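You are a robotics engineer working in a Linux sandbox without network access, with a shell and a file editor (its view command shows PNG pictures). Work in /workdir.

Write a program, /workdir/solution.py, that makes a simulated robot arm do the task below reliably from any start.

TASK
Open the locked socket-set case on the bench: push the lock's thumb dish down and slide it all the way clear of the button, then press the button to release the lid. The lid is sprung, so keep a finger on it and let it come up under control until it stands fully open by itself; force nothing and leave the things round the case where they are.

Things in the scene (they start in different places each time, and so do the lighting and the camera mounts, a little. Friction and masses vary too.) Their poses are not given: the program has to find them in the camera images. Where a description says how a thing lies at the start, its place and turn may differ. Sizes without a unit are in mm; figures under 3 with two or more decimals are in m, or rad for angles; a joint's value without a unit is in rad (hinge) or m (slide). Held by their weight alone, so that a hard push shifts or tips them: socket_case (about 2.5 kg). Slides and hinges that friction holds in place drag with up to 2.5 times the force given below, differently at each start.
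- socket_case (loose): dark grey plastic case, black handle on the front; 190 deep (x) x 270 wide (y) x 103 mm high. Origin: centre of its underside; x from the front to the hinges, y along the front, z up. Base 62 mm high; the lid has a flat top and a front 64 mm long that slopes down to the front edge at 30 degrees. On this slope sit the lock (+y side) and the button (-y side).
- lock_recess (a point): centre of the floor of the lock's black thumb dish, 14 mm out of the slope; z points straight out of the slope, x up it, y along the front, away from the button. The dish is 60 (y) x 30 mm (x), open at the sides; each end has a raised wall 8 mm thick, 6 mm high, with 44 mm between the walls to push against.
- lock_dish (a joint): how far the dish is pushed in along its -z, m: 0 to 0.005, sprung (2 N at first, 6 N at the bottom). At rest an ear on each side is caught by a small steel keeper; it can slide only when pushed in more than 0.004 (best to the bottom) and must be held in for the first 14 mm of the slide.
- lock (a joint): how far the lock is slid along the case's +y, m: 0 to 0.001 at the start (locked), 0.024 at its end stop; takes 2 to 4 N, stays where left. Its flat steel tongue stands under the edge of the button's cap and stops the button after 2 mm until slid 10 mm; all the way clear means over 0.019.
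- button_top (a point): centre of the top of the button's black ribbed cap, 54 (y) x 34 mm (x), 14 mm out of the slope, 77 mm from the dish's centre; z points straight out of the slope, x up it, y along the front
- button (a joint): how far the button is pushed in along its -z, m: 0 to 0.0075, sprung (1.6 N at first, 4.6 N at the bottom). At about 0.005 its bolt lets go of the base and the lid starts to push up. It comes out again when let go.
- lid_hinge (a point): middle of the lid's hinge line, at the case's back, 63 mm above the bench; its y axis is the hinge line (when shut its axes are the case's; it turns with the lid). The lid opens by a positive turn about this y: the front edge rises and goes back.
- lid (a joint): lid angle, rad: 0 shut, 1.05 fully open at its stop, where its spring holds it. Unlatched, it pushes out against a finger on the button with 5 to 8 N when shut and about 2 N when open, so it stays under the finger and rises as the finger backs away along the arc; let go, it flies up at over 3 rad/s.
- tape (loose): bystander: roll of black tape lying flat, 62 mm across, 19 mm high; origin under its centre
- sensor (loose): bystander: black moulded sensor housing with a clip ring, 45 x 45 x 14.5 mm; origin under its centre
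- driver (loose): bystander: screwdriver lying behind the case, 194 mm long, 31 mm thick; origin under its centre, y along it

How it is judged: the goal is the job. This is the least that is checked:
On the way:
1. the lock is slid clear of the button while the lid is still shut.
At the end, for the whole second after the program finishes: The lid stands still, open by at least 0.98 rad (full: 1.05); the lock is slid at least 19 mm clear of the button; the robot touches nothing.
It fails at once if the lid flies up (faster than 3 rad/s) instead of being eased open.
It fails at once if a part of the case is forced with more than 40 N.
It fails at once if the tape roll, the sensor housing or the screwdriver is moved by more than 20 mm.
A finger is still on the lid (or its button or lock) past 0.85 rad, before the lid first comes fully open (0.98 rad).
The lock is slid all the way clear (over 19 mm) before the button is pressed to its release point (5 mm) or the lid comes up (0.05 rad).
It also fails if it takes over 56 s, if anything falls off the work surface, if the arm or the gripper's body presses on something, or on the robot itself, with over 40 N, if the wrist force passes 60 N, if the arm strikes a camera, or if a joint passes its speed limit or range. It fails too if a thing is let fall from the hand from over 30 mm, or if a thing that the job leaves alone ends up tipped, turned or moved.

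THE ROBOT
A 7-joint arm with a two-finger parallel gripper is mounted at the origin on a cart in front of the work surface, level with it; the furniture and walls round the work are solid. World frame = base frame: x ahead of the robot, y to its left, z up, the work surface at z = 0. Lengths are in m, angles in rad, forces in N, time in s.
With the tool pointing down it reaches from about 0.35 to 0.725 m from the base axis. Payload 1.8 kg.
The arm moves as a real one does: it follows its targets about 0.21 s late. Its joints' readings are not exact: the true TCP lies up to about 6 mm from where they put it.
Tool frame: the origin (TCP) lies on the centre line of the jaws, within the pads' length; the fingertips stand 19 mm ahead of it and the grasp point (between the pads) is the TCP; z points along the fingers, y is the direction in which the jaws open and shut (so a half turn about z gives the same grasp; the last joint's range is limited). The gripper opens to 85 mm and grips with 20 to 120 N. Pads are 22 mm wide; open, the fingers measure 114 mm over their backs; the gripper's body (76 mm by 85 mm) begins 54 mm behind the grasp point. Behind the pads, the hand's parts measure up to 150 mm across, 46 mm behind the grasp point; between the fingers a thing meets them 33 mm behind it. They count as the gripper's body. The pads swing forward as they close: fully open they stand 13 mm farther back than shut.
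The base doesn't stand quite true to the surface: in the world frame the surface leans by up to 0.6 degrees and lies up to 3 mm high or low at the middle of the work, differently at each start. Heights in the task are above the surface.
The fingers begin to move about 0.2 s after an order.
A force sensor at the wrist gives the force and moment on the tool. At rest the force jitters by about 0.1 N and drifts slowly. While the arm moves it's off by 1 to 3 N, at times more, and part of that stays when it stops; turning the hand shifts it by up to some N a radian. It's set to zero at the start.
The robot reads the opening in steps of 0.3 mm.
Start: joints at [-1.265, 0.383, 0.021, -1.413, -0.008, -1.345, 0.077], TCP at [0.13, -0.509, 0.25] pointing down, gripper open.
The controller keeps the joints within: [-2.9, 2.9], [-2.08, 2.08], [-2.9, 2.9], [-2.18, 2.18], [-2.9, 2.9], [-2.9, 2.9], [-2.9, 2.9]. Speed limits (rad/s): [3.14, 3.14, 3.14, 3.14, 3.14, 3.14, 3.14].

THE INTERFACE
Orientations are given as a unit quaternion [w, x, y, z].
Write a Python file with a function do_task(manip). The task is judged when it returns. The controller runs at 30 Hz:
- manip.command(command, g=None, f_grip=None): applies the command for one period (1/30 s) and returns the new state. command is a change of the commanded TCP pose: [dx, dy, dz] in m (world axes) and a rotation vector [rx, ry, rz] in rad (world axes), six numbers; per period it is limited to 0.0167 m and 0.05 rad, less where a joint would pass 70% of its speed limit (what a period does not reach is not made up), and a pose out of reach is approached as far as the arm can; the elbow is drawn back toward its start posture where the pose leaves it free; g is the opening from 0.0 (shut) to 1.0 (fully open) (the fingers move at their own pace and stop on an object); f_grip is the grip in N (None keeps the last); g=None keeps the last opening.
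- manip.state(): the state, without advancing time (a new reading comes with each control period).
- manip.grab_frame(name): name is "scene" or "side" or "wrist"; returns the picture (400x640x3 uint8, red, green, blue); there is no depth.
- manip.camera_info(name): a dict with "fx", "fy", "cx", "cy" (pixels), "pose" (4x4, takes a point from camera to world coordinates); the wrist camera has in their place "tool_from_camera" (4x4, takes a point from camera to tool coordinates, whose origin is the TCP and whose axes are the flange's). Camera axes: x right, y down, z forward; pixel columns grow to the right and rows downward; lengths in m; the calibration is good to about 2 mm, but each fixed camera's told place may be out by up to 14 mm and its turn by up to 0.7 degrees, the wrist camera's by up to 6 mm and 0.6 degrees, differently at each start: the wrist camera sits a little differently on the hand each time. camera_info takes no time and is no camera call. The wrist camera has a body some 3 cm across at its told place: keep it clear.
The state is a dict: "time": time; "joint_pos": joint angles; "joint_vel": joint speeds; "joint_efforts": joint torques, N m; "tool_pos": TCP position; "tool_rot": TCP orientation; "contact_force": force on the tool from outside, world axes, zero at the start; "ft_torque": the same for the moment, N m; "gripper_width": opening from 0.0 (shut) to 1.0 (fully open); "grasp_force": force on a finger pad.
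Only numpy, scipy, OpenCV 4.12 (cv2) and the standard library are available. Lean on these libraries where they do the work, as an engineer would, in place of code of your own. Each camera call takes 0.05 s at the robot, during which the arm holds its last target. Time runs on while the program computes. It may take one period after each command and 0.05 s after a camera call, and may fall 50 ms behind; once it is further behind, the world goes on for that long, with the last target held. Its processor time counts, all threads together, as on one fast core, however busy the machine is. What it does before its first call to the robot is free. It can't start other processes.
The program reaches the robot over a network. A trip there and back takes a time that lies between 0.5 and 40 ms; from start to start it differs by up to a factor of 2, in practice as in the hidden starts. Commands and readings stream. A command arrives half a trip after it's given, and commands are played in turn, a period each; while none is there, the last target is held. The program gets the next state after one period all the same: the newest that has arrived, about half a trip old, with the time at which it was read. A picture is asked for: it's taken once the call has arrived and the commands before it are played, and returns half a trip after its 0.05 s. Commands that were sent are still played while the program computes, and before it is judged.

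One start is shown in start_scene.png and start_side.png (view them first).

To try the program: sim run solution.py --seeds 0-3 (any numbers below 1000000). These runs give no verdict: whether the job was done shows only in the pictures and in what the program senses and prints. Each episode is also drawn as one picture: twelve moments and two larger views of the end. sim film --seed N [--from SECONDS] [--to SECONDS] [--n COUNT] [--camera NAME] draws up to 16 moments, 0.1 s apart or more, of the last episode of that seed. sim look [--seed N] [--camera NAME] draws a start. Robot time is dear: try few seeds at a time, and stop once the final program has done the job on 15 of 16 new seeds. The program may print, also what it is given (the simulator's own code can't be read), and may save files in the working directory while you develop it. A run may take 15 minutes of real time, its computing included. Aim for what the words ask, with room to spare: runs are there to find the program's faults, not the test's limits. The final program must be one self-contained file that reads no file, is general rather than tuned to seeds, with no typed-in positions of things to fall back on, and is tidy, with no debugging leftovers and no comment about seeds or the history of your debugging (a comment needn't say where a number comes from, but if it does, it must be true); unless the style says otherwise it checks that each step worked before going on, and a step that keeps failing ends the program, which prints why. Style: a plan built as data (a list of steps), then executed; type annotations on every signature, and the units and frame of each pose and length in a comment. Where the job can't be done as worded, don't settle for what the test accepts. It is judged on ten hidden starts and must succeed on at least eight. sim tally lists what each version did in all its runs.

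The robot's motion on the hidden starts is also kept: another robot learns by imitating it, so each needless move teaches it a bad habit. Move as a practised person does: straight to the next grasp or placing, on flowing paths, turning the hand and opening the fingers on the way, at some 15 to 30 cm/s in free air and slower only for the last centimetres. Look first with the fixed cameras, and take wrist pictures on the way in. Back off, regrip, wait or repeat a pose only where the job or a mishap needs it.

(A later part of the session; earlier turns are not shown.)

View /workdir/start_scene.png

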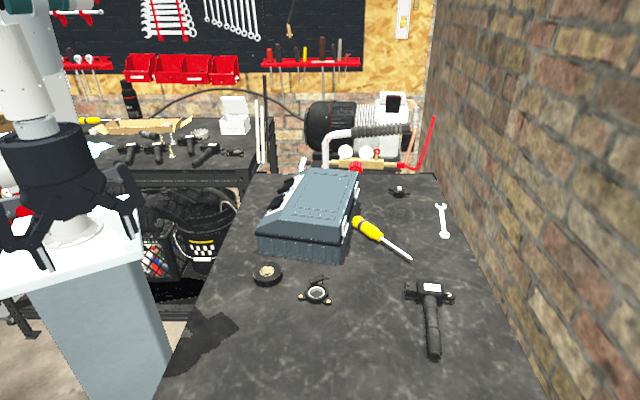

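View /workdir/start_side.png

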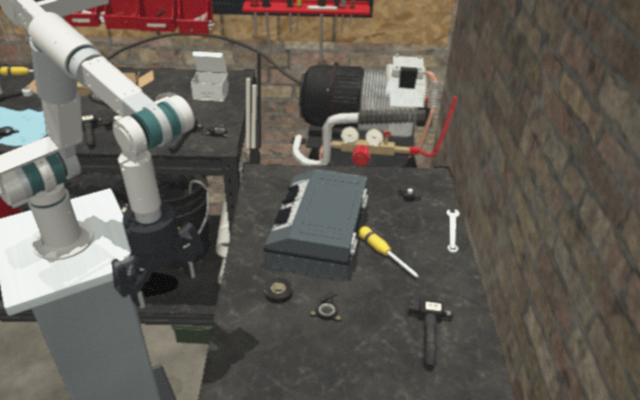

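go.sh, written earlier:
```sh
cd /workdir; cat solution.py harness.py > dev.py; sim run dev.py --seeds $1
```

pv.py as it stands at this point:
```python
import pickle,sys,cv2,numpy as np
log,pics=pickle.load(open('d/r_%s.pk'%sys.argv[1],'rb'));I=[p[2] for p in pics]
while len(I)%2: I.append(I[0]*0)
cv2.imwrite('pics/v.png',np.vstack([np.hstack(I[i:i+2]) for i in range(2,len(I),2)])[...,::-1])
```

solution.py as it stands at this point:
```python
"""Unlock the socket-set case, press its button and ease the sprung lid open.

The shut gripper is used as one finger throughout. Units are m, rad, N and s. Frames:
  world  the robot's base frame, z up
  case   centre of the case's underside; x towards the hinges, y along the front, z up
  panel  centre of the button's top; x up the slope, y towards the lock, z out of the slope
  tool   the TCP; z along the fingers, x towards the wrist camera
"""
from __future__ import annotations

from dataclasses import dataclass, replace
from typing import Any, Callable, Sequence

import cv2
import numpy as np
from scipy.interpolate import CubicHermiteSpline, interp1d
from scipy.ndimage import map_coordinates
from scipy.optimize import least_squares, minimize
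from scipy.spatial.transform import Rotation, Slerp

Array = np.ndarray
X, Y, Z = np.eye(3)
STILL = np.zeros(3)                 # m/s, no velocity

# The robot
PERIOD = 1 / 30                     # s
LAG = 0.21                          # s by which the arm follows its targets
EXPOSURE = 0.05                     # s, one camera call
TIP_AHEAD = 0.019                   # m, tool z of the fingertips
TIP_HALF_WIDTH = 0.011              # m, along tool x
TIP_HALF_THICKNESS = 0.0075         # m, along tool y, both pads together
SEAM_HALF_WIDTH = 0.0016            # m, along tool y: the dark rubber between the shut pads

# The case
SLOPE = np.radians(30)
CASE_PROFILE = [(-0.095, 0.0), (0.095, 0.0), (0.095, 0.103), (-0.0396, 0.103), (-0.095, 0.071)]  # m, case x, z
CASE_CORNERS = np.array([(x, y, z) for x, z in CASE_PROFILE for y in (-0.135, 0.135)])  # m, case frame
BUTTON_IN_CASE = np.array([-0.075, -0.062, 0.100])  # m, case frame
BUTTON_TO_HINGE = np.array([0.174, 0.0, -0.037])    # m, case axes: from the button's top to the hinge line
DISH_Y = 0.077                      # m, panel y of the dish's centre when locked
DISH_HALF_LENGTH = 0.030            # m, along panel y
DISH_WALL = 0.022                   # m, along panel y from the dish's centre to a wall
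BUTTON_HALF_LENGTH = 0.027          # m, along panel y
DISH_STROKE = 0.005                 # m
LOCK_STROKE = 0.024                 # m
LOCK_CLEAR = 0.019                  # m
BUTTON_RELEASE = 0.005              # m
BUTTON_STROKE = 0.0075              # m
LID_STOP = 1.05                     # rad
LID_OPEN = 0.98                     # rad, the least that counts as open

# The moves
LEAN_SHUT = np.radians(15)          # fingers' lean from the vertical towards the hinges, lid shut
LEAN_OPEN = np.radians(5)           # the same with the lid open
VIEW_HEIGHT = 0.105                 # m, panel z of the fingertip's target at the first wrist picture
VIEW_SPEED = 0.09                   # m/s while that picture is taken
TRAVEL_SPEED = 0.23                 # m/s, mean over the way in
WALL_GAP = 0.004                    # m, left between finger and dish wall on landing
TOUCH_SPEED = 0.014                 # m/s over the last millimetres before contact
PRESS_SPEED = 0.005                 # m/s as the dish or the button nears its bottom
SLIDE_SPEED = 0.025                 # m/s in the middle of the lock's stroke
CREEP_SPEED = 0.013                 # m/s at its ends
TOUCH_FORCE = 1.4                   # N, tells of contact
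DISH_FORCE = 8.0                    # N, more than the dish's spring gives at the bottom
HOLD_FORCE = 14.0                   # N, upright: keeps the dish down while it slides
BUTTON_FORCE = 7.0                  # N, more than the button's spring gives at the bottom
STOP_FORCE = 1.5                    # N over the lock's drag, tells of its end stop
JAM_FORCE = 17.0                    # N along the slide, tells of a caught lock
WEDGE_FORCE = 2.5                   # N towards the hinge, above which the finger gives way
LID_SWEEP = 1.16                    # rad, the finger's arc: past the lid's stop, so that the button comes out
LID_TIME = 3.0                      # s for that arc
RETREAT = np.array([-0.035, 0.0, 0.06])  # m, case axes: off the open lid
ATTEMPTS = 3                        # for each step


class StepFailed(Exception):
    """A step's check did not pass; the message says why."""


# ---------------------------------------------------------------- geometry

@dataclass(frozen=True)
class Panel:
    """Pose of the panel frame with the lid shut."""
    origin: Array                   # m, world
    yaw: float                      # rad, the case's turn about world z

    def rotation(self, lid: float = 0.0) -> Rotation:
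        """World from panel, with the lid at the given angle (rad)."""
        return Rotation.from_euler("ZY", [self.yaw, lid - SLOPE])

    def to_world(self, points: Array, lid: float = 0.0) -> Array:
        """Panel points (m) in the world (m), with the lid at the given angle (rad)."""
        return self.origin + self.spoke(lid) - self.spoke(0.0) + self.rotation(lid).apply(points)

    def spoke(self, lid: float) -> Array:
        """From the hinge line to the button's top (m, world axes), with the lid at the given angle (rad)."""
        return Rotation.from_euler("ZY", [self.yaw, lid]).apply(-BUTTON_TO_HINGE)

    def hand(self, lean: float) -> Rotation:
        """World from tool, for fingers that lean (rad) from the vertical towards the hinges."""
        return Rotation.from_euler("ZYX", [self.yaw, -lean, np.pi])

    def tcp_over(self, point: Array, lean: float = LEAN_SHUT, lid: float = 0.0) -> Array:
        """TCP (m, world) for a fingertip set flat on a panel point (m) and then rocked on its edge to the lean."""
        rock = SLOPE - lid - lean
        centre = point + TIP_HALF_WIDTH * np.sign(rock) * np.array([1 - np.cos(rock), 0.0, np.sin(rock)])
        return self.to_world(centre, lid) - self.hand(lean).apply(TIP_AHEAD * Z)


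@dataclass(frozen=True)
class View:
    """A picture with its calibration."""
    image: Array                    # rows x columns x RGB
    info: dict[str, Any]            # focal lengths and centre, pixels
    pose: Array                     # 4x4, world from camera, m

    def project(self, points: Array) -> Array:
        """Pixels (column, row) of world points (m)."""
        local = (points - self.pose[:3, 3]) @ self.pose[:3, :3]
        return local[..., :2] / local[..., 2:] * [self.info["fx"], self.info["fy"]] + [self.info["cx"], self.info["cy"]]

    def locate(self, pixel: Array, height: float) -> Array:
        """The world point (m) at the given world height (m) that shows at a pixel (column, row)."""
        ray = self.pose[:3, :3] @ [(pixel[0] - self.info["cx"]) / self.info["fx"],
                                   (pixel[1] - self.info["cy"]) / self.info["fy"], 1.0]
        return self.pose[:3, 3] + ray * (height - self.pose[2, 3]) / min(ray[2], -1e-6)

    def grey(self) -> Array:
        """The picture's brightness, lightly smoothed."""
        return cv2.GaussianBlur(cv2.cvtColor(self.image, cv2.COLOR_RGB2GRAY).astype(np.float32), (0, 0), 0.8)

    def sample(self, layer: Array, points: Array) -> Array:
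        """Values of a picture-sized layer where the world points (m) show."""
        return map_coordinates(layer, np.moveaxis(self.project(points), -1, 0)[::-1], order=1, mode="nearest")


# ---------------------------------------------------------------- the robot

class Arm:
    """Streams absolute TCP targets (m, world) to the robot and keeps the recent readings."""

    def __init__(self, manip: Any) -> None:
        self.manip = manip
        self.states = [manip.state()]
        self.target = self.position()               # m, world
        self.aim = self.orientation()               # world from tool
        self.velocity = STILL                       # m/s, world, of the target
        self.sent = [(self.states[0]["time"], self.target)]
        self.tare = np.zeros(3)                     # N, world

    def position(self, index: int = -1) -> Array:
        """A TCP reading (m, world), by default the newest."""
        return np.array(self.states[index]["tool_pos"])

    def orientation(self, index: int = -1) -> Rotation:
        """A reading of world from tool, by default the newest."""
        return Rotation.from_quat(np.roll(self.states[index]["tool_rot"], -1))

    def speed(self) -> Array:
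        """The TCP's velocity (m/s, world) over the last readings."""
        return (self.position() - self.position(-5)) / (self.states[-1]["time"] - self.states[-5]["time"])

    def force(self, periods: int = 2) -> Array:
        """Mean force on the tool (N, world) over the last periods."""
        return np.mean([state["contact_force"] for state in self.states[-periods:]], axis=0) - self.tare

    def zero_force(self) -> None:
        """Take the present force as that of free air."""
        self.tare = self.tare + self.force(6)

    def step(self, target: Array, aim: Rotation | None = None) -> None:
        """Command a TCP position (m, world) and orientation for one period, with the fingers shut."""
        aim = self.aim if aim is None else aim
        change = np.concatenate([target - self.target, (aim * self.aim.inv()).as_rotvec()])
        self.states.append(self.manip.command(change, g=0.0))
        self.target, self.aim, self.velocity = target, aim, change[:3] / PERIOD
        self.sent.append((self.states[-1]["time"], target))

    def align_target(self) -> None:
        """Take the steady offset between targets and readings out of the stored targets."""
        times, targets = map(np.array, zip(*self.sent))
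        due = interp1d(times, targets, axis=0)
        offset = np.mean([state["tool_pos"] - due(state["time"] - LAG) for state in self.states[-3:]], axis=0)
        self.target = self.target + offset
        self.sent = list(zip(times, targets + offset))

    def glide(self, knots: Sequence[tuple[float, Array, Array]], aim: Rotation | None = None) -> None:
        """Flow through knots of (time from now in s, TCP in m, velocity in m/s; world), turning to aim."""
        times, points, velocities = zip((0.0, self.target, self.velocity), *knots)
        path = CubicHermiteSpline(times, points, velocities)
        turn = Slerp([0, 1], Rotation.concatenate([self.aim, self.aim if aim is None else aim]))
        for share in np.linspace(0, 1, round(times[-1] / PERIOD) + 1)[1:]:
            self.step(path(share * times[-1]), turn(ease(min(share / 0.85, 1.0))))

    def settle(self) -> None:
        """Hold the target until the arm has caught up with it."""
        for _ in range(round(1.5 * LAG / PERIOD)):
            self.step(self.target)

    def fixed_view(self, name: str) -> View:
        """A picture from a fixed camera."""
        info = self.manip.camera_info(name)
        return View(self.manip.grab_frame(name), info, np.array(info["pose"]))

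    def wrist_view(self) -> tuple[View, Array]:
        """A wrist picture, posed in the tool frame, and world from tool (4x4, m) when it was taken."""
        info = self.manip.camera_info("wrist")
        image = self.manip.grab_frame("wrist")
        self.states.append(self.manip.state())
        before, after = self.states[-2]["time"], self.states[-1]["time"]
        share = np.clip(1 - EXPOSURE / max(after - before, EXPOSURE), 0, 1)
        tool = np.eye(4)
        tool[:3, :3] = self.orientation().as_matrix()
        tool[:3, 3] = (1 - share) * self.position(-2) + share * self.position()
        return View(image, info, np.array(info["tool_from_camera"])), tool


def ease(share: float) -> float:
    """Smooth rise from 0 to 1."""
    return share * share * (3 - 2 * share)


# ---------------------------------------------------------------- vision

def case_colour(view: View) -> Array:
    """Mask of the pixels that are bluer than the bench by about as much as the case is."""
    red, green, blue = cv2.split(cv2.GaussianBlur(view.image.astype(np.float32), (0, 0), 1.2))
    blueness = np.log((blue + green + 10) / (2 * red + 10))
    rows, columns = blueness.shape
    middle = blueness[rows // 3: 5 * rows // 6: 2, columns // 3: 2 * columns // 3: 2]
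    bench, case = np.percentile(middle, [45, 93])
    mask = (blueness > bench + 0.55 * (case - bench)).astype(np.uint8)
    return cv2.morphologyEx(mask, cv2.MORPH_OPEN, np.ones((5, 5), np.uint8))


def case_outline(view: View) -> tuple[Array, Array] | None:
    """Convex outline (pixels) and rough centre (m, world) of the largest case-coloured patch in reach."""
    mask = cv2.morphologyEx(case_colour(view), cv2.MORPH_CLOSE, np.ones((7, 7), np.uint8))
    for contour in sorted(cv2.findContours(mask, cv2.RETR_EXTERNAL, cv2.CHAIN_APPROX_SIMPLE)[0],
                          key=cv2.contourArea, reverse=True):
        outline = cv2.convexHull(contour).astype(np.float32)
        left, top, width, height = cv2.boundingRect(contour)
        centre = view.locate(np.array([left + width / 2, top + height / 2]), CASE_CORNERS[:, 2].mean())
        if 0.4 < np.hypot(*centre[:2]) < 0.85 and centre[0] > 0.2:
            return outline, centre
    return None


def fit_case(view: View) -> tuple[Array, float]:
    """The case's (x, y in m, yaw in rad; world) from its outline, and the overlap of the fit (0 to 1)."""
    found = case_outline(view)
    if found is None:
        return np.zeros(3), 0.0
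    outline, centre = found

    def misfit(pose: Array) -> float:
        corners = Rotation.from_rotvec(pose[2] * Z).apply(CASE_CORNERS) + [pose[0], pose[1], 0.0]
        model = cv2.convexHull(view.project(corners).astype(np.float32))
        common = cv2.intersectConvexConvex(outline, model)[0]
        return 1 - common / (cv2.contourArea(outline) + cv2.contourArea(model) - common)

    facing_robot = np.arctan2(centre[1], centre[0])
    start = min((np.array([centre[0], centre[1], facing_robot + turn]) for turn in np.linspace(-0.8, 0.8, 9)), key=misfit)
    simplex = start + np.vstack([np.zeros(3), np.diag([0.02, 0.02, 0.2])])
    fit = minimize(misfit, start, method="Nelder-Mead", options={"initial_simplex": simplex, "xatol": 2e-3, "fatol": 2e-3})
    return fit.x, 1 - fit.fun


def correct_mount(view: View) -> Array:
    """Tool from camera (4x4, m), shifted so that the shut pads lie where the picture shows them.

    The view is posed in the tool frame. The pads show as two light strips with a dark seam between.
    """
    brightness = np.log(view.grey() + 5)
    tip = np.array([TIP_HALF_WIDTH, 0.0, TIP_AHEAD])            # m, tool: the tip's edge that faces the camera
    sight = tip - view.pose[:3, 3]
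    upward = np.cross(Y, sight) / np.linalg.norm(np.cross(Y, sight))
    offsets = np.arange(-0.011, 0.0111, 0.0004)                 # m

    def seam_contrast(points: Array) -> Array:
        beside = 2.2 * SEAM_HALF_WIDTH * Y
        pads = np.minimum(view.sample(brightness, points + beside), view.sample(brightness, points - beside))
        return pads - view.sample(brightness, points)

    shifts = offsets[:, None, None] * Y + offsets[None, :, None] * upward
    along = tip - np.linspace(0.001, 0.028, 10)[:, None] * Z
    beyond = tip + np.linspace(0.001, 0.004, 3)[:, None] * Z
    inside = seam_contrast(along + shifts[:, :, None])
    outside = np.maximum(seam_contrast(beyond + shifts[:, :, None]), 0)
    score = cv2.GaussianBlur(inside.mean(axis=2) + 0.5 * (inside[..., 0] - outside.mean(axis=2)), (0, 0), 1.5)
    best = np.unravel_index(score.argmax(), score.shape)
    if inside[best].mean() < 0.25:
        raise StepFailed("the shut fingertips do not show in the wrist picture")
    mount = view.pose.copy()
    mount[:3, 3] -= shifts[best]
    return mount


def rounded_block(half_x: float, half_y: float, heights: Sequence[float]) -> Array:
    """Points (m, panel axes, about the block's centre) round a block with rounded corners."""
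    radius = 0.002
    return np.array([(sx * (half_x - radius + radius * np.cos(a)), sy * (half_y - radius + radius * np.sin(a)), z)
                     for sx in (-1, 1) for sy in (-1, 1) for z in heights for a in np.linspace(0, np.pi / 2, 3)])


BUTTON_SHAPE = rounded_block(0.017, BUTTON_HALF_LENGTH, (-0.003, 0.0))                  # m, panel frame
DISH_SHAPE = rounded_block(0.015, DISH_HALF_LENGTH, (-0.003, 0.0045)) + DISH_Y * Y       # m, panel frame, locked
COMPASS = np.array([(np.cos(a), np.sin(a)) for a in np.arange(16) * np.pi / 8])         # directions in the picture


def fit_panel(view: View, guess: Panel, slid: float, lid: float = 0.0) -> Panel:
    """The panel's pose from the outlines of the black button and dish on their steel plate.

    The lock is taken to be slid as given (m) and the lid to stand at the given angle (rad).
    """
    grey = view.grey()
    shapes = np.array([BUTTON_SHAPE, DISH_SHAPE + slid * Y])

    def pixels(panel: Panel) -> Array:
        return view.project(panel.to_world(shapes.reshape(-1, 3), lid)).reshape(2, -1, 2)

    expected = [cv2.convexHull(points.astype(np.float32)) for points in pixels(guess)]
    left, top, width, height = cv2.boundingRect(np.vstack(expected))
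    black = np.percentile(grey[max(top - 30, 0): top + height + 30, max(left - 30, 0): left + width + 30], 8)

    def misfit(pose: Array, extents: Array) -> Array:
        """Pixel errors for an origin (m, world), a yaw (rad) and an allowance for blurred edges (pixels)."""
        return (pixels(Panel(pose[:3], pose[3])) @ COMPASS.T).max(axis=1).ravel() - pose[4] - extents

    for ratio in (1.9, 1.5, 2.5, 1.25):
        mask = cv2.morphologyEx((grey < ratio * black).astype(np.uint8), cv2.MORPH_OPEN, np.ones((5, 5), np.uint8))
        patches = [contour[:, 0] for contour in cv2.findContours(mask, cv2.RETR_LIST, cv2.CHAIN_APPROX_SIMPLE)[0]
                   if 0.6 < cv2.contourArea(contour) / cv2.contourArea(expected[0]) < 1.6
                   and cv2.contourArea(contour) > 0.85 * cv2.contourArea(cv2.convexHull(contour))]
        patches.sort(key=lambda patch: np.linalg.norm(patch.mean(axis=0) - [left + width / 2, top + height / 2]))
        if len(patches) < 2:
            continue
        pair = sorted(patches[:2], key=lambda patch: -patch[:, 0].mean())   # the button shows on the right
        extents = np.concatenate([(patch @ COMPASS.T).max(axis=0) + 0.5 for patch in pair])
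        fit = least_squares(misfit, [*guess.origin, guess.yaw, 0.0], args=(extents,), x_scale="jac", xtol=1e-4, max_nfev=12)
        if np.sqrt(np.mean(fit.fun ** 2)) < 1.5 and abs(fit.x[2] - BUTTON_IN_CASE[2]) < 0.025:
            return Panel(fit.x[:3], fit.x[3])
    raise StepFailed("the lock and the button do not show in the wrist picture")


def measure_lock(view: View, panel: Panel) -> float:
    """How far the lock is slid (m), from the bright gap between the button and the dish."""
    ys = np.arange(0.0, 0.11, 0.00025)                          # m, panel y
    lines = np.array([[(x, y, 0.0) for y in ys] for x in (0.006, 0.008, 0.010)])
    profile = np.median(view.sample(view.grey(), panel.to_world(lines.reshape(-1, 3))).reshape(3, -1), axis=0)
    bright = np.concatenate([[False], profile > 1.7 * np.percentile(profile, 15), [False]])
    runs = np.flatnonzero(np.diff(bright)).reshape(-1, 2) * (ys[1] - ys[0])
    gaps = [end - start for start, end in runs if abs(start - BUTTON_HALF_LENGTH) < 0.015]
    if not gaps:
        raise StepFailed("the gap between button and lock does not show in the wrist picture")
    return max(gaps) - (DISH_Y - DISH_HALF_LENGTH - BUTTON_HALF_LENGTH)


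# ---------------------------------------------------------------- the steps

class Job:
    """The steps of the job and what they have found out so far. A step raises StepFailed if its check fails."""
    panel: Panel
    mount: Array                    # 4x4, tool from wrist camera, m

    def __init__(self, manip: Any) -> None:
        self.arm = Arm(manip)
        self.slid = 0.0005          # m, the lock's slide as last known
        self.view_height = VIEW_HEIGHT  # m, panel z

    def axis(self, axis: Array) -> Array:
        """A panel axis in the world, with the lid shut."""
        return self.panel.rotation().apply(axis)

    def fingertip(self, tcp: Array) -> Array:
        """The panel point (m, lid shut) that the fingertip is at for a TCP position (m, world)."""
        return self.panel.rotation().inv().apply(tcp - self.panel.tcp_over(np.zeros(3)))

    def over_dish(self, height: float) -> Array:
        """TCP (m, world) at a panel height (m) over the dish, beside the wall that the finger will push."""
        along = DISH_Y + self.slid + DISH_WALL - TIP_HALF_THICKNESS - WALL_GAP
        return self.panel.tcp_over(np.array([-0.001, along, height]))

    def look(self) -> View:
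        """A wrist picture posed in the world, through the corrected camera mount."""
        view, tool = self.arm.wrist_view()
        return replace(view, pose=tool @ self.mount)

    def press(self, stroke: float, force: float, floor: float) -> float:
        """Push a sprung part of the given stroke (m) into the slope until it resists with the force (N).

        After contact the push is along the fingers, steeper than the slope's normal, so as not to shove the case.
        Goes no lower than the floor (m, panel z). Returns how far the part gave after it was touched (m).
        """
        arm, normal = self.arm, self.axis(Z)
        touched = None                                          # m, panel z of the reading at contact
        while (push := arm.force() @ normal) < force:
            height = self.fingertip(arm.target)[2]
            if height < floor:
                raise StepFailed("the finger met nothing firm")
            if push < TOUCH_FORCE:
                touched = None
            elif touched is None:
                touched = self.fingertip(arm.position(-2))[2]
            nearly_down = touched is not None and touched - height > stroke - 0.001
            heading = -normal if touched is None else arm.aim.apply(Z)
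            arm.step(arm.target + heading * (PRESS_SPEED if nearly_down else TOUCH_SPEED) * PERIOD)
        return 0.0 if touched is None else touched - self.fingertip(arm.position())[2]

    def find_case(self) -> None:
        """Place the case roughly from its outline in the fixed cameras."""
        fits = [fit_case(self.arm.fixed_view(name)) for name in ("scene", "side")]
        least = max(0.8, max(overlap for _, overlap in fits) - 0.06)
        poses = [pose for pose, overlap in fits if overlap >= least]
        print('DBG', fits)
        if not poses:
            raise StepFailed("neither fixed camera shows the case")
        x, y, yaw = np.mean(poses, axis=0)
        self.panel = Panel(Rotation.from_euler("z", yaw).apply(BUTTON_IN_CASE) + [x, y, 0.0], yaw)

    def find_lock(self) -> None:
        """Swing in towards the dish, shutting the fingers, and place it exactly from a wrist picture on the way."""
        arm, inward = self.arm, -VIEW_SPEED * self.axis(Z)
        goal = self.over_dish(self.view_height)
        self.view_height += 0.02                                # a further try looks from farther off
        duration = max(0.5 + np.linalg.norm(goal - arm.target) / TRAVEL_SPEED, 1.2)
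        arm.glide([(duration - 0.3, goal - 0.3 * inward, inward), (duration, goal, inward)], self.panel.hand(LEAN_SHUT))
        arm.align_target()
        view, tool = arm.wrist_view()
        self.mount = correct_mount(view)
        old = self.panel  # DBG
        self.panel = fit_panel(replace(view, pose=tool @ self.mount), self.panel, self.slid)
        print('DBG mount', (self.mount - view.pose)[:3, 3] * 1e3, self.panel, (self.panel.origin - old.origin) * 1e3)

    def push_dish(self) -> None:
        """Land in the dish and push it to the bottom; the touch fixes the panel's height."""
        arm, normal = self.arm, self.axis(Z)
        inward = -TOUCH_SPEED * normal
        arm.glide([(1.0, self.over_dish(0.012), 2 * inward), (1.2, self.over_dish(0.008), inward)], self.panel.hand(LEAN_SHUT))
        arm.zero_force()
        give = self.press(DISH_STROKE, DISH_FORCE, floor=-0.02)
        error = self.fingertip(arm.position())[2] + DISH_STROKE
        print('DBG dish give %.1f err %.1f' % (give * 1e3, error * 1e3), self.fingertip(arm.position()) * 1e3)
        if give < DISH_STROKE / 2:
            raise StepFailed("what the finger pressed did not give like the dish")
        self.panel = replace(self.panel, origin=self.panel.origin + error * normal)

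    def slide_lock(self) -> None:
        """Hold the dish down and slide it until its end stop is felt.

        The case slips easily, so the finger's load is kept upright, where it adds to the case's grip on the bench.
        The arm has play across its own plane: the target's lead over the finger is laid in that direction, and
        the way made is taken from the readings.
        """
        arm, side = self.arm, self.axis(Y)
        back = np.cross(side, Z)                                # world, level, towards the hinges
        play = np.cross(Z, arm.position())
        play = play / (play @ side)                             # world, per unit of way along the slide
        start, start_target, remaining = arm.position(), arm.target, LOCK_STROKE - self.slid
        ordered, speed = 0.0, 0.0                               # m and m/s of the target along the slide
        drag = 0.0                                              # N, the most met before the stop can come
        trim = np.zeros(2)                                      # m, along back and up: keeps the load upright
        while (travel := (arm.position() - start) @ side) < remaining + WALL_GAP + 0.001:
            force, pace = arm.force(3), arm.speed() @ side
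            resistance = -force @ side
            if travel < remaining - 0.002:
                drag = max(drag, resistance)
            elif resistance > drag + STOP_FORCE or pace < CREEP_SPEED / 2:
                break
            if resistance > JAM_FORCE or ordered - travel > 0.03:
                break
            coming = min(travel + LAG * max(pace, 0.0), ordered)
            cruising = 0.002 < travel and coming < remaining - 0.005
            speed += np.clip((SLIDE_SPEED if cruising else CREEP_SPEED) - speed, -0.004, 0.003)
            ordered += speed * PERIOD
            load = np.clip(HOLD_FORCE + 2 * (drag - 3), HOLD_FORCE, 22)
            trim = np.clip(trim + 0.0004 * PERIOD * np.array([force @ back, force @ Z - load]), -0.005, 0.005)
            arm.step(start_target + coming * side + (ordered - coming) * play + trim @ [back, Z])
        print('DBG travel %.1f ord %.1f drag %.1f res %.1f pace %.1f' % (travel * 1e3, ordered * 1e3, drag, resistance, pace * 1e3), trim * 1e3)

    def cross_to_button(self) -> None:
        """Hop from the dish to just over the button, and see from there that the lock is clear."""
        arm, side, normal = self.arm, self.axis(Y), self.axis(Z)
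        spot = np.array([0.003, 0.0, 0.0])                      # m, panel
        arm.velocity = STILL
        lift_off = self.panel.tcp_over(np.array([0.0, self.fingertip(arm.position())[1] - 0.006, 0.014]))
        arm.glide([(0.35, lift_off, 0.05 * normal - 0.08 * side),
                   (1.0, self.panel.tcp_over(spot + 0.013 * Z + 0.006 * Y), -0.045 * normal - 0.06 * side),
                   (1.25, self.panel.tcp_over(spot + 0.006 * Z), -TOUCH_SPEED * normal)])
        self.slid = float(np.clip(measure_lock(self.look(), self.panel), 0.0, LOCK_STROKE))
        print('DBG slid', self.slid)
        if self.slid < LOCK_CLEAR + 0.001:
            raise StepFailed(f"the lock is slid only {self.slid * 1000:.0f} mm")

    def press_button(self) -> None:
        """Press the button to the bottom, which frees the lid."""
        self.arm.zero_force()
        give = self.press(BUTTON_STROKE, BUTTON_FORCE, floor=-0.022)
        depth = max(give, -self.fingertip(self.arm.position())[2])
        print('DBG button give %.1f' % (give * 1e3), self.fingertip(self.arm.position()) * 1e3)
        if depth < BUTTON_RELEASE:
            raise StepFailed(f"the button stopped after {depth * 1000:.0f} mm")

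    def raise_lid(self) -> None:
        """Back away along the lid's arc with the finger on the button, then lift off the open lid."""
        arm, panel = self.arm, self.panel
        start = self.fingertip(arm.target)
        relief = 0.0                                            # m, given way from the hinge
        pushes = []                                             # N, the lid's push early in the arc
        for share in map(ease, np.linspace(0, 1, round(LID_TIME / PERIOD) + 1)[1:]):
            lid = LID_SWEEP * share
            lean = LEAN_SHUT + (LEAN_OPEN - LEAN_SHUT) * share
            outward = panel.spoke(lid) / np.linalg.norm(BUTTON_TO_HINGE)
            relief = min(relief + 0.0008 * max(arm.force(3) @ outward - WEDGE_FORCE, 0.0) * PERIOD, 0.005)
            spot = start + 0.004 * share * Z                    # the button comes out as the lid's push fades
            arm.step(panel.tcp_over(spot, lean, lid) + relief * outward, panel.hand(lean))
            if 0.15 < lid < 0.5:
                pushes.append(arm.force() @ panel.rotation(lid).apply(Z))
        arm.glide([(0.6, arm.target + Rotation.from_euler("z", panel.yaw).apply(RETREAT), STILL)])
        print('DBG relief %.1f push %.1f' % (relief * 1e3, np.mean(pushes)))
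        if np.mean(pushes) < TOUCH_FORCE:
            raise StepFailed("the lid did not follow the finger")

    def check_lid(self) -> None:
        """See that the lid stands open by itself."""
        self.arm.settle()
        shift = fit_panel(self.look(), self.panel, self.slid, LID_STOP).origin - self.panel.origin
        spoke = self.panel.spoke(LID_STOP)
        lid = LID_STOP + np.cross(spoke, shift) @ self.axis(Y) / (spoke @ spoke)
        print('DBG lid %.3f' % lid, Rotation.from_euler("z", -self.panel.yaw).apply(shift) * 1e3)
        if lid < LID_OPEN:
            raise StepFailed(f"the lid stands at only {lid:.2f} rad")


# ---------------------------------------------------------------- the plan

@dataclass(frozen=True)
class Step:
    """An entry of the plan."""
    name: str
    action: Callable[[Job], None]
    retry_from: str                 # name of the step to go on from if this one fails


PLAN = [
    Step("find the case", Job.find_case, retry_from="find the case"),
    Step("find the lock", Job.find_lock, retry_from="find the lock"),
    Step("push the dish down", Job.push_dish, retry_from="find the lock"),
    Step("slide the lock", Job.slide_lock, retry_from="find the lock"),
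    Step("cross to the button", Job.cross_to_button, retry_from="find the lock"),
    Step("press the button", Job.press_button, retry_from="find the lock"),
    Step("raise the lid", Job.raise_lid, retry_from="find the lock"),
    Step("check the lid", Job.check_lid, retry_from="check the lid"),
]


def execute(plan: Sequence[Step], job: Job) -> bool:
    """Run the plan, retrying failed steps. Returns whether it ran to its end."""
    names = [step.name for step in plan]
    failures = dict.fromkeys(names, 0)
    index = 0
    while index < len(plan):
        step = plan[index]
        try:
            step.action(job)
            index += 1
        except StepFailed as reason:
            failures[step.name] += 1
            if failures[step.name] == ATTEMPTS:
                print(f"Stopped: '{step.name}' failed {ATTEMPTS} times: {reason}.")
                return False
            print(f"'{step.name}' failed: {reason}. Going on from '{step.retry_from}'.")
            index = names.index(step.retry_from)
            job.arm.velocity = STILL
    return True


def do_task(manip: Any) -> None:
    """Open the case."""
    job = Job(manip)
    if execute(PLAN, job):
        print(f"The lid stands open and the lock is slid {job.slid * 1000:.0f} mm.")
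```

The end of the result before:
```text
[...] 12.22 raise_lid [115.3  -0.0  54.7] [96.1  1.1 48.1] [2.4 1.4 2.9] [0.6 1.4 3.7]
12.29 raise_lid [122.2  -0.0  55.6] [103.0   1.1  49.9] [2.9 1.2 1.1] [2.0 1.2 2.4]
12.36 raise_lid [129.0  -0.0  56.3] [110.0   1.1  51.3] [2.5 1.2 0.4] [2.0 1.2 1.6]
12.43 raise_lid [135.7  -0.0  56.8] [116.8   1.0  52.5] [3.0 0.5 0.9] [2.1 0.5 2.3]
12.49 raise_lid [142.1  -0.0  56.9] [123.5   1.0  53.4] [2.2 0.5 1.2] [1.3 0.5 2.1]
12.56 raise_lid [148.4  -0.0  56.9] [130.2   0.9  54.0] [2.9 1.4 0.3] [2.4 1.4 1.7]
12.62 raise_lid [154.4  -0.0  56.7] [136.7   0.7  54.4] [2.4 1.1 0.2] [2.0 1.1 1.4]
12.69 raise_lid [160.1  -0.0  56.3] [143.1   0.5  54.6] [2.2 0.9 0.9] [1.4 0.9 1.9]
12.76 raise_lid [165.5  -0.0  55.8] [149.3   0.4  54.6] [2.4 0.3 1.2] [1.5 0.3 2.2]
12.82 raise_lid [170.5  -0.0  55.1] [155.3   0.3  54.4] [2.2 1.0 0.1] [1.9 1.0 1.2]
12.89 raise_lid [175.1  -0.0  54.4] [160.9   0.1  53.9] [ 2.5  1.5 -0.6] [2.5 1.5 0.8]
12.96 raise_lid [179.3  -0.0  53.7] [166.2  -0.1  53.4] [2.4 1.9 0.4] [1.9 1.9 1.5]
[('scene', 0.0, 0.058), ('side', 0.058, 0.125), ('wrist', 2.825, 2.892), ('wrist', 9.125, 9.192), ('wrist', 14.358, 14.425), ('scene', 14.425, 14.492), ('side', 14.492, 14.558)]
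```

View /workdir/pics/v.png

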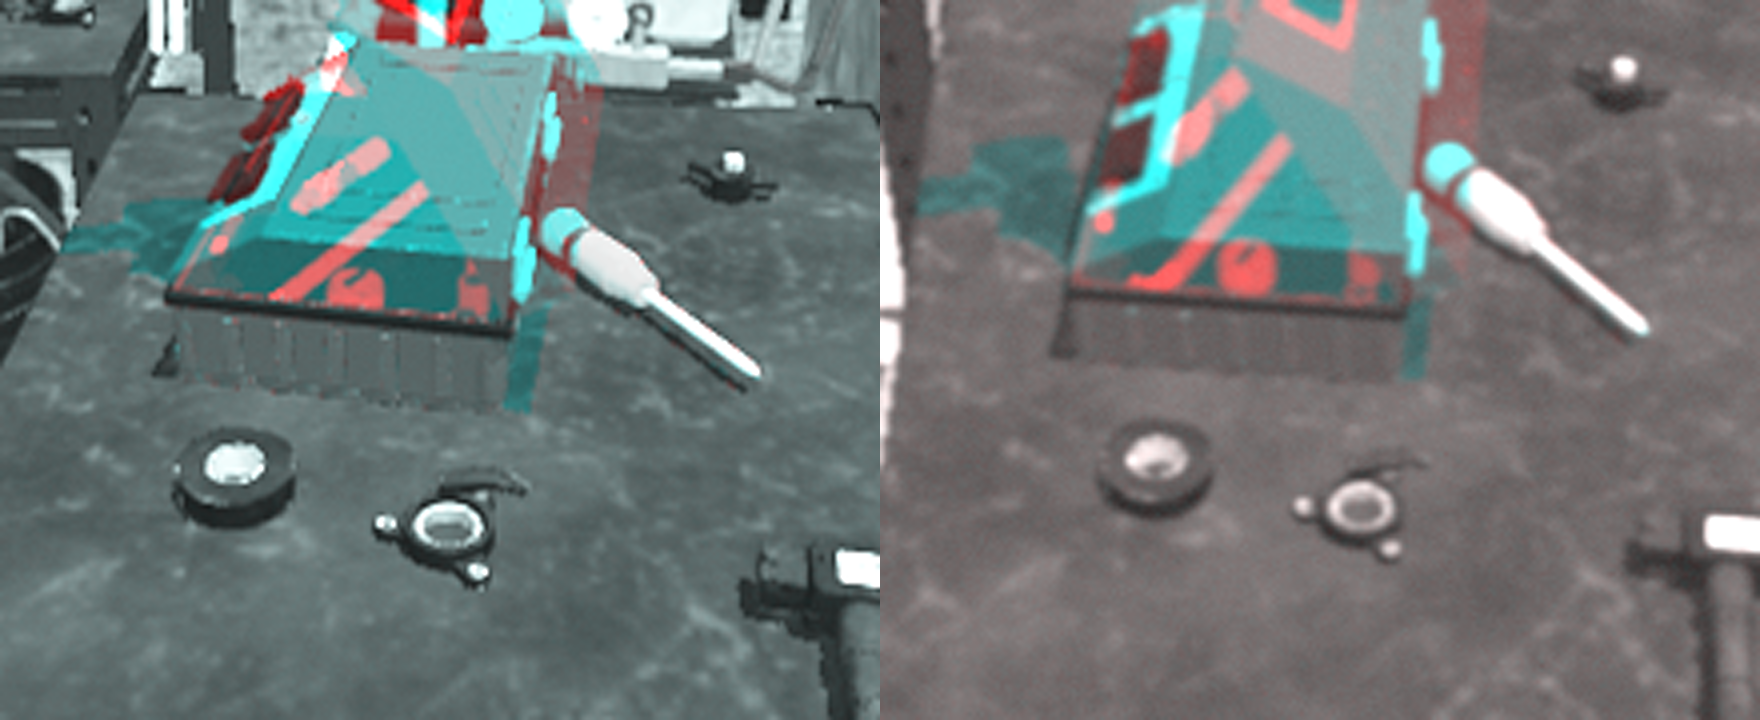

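```bash
cd /workdir; python3 - <<'E'
s=open('solution.py').read()
def rep(a,b):
    global s
    assert s.count(a)==1,a
    s=s.replace(a,b)
rep('''            load = np.clip(HOLD_FORCE + 2 * (drag - 3), HOLD_FORCE, 22)
            trim = np.clip(trim + 0.0004 * PERIOD * np.array([force @ back, force @ Z - load]), -0.005, 0.005)
            arm.step(start_target + coming * side + (ordered - coming) * play + trim @ [back, Z])
''','''            excess = np.array([force @ back, 0.0, force @ self.axis(Z) - max(HOLD_FORCE, 2.5 * drag)])
            trim = np.clip(trim + TRIM_GAIN * excess * PERIOD, -TRIM_RANGE, TRIM_RANGE)
            arm.step(start_target + coming * side + (ordered - coming) * play + self.axis(trim))
''')
rep("trim = np.zeros(2)                                      # m, along back and up: keeps the load upright","trim = np.zeros(3)                                      # m, panel axes: keeps the load steady and upright")
rep("max(HOLD_FORCE, 2.5 * drag)","np.clip(2.5 * drag, HOLD_FORCE, 20)")
rep('''HOLD_FORCE = 14.0                   # N, upright: keeps the dish down while it slides''','''HOLD_FORCE = 10.5                   # N, keeps the dish down while it slides; more if it drags hard
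TRIM_GAIN = np.array([0.001, 0.0, 0.0005])  # m/s per N, panel axes: force control during the slide
TRIM_RANGE = np.array([0.008, 0.0, 0.005])  # m, panel axes''')
rep("CREEP_SPEED = 0.013","CREEP_SPEED = 0.015")
a=s.index('    def press(self');b=s.index("    def find_case")
s=s[:a]+'''    def press(self, heading: Array, stroke: float, force: float) -> float:
        """Touch a sprung part of the given stroke (m) and push it in until it resists with the force (N).

        After contact the finger goes along the heading (world), steeper than the slope's normal, so as not to
        shove the case. Returns the panel z (m) at which the part was touched.
        """
        arm, normal = self.arm, self.axis(Z)
        touched = None                                          # m, panel z
        while (push := arm.force() @ normal) < force:
            height = self.fingertip(arm.target)[2]
            if height < -stroke - SEARCH_DEPTH:
                raise StepFailed("the finger met nothing firm")
            if push < TOUCH_FORCE:
                touched = None
            elif touched is None:
                touched = self.fingertip(arm.position(-2))[2]
            if touched is None:
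                velocity = -TOUCH_SPEED * normal
            else:
                velocity = heading * (TOUCH_SPEED if touched - height < stroke - 0.001 else PRESS_SPEED)
            arm.step(arm.target + velocity * PERIOD)
        return self.height() if touched is None else touched

'''+s[b:]
rep('''    def over_dish(''','''    def height(self) -> float:
        """The fingertip's panel z (m, lid shut), by the newest reading."""
        return self.fingertip(self.arm.position())[2]

    def over_dish(''')
rep('''        give = self.press(DISH_STROKE, DISH_FORCE, floor=-0.02)
        error = self.fingertip(arm.position())[2] + DISH_STROKE
''','''        give = self.press(-Z, DISH_STROKE, DISH_FORCE) - self.height()
        error = self.height() + DISH_STROKE
''')
rep('''        self.arm.zero_force()
        give = self.press(BUTTON_STROKE, BUTTON_FORCE, floor=-0.022)
        depth = max(give, -self.fingertip(self.arm.position())[2])
        print('DBG button give %.1f' % (give * 1e3), self.fingertip(self.arm.position()) * 1e3)
        if depth < BUTTON_RELEASE:
            raise StepFailed(f"the button stopped after {depth * 1000:.0f} mm")
''','''        heading = self.arm.aim.apply(Z)
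        self.arm.zero_force()
        top = max(self.press(heading, BUTTON_STROKE, BUTTON_FORCE), 0.0)    # m, panel z
        if top - self.height() < BUTTON_RELEASE:                # either blocked, or the freed lid pushes back
            self.press(heading, 0.0, 2 * BUTTON_FORCE)
        print('DBG button top %.1f' % (top * 1e3), self.fingertip(self.arm.position()) * 1e3)
        if (depth := top - self.height()) < BUTTON_RELEASE:
            raise StepFailed(f"the button stopped after {depth * 1000:.0f} mm")
''')
rep("-stroke - SEARCH_DEPTH","-SEARCH_DEPTH")
rep("TOUCH_FORCE = 1.4 ","SEARCH_DEPTH = 0.022                # m below the panel's top at which a press gives up\nTOUCH_FORCE = 1.4 ")
open('solution.py','w').write(s)
E
cat > sm.py <<'E'
import pickle,sys,cv2,numpy as np,re
from scipy.spatial.transform import Rotation as R
np.set_printoptions(precision=1,suppress=True,linewidth=160,floatmode='fixed')
txt=open('out.txt').read();T=[]
for seed,k in zip(re.findall(r'seed (\d+): ',txt),re.findall(r'rec (\S+)',txt)):
    log,pics=pickle.load(open('d/r_%s.pk'%k,'rb'));o,yaw=log[-1][4];C=R.from_euler('z',-yaw);P=R.from_euler('ZY',[yaw,-np.pi/6]).inv()
    out=[]
    for n in['slide_lock','press_button','raise_lid']:
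        F=np.array([l[2]['contact_force']-l[3] for l in log if l[0]==n]);F=(F[2:]+F[1:-1]+F[:-2])/3;G=C.apply(F)
        out.append('%s h%.1f x%.1f/%.1f'%(n[:5],np.hypot(G[:,0],G[:,1]).max(),G[:,0].min(),G[:,0].mean())+(' Nmin%.1f'%P.apply(F)[:,2].min() if n[0]=='s' else ''))
    q=np.array([l[2]['joint_pos'] for l in log]);print(seed,k,*out,'q4 %.2f %.2f'%(q[:,3].min(),q[:,3].max()),'r %.3f'%np.hypot(*o[:2]))
    A,B=[cv2.cvtColor(p[2],cv2.COLOR_RGB2GRAY).astype(float)[150:320,225:445] for p in(pics[0],pics[-2])]
    t=cv2.resize(np.clip(np.dstack([A,A,B*np.median(A[-30:])/np.median(B[-30:])])*(100/np.median(A)),0,255).astype(np.uint8),None,fx=2,fy=2,interpolation=cv2.INTER_CUBIC);cv2.putText(t,seed,(5,25),0,.8,(0,255,255),2);T.append(t)
while len(T)%4: T.append(T[0]*0)
cv2.imwrite('pics/v.png',np.vstack([np.hstack(T[i:i+4]) for i in range(0,len(T),4)]))
E
bash go.sh 2-5 | tee out.txt | grep -v drawn; python3 sm.py
```

View /workdir/pics/v.png

```text
seed 2: ran (15.48 s)
  peaks (forces smoothed over 0.04 s; joint_speed as a share of its limit): {'wrist_N': 12.84, 'joint_speed': 0.2}
  printed:
    DBG [(array([ 0.561 , -0.2218, -0.5548]), np.float64(0.945920512835765)), (array([ 0.5793, -0.2081, -0.5368]), np.float64(0.9565524325624213))]
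    DBG mount [ 6.4272 -1.      2.7732] Panel(origin=array([ 0.4746, -0.2348,  0.0905]), yaw=np.float64(-0.5427816003179716)) [ 0.7865 -5.7378 -9.5413]
    DBG dish give 6.4 err 5.1 [-0.5649 88.8205  0.1301]
    DBG travel 24.3 ord 41.7 drag 4.1 res 4.2 pace 7.1 [-6.9623  0.     -0.7652]
    DBG slid 0.02350000000000001
    DBG button top 0.4 [ 2.6112  1.8365 -7.8952]
    DBG relief 1.7 push 4.6
    DBG lid 1.045 [ 0.5731  0.0115 -4.9659]
    The lid stands open and the lock is slid 24 mm.
    rec 0.2074
seed 3: ran (15.93 s)
  peaks (forces smoothed over 0.04 s; joint_speed as a share of its limit): {'wrist_N': 13.14, 'joint_speed': 0.27}
  printed:
    DBG [(array([ 0.5469, -0.2859, -0.6355]), np.float64(0.936294365966181)), (array([ 0.5585, -0.2898, -0.6698]), np.float64(0.977644211638054))]
    DBG mount [ 3.489  -1.4     1.5056] Panel(origin=array([ 0.4646, -0.2743,  0.0918]), yaw=np.float64(-0.6609904987043416)) [ 9.2179 17.2967 -8.2084]
    DBG dish give 6.4 err 1.2 [-1.4664 88.6188 -3.7553]
    DBG travel 24.1 ord 40.7 drag 3.3 res 3.9 pace 5.5 [-6.1997  0.     -0.9784]
    DBG slid 0.024
    DBG button top 1.2 [ 1.5555  2.4331 -7.1446]
    DBG relief 2.1 push 4.5
    DBG lid 1.028 [-3.0515 -0.6551 -3.0926]
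    The lid stands open and the lock is slid 24 mm.
    rec 0.2154
seed 4: ran (14.87 s)
  peaks (forces smoothed over 0.04 s; joint_speed as a share of its limit): {'wrist_N': 12.89, 'joint_speed': 0.19}
  printed:
    DBG [(array([ 0.5607, -0.2497, -0.7973]), np.float64(0.9437793838144609)), (array([ 0.5607, -0.2632, -0.8099]), np.float64(0.9456684290466146))]
    DBG mount [ 0.1836 -0.2     0.0792] Panel(origin=array([ 0.4792, -0.2424,  0.0938]), yaw=np.float64(-0.8093327905096325)) [15.1223  3.108  -6.2178]
    DBG dish give 6.3 err 3.4 [-0.6587 89.0845 -1.6388]
    DBG travel 23.4 ord 28.9 drag 1.9 res 2.1 pace 5.1 [-4.1879  0.     -0.5501]
    DBG slid 0.022750000000000003
    DBG button top 1.8 [ 2.8954  0.8225 -6.3247]
    DBG relief 1.1 push 4.1
    DBG lid 1.035 [-1.301   0.7712 -4.4581]
    The lid stands open and the lock is slid 23 mm.
    rec 0.2291
seed 5: ran (15.3 s)
  peaks (forces smoothed over 0.04 s; joint_speed as a share of its limit): {'wrist_N': 16.82, 'joint_speed': 0.24}
  printed:
    DBG [(array([ 0.5344, -0.2508, -0.9249]), np.float64(0.9628748662525148)), (array([ 0.5346, -0.2358, -0.9215]), np.float64(0.9435465102447588))]
    DBG mount [-1.2854 -2.2    -0.5546] Panel(origin=array([ 0.4481, -0.2211,  0.0915]), yaw=np.float64(-0.9359172836481302)) [ 8.3334 -0.2164 -8.4833]
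    DBG dish give 6.2 err 3.9 [-1.2186 88.9898 -1.1197]
    DBG travel 24.4 ord 35.4 drag 3.9 res 4.7 pace 5.6 [-5.1006  0.     -1.2507]
    DBG slid 0.02300000000000001
    DBG button top 0.6 [ 2.3926  1.9217 -7.086 ]
    DBG relief 2.3 push 6.0
    DBG lid 1.044 [ 0.1081  3.0119 -4.0486]
    The lid stands open and the lock is slid 23 mm.
    rec 0.2263
4 run
2 0.2074 slide h5.7 x-5.2/-2.7 Nmin6.7 press h3.3 x-2.7/-0.5 raise h5.4 x-4.8/-0.3 q4 -1.91 -0.97 r 0.527
3 0.2154 slide h4.8 x-4.5/-2.5 Nmin6.9 press h4.9 x-3.9/-1.4 raise h6.2 x-5.0/-0.9 q4 -1.86 -0.93 r 0.539
4 0.2291 slide h4.5 x-4.0/-2.6 Nmin8.6 press h1.8 x-1.6/-0.6 raise h3.6 x-3.6/-0.3 q4 -1.85 -0.93 r 0.535
5 0.2263 slide h6.9 x-5.0/-2.4 Nmin5.6 press h3.2 x-2.4/-0.5 raise h4.3 x-3.3/-0.2 q4 -1.92 -1.11 r 0.498
```

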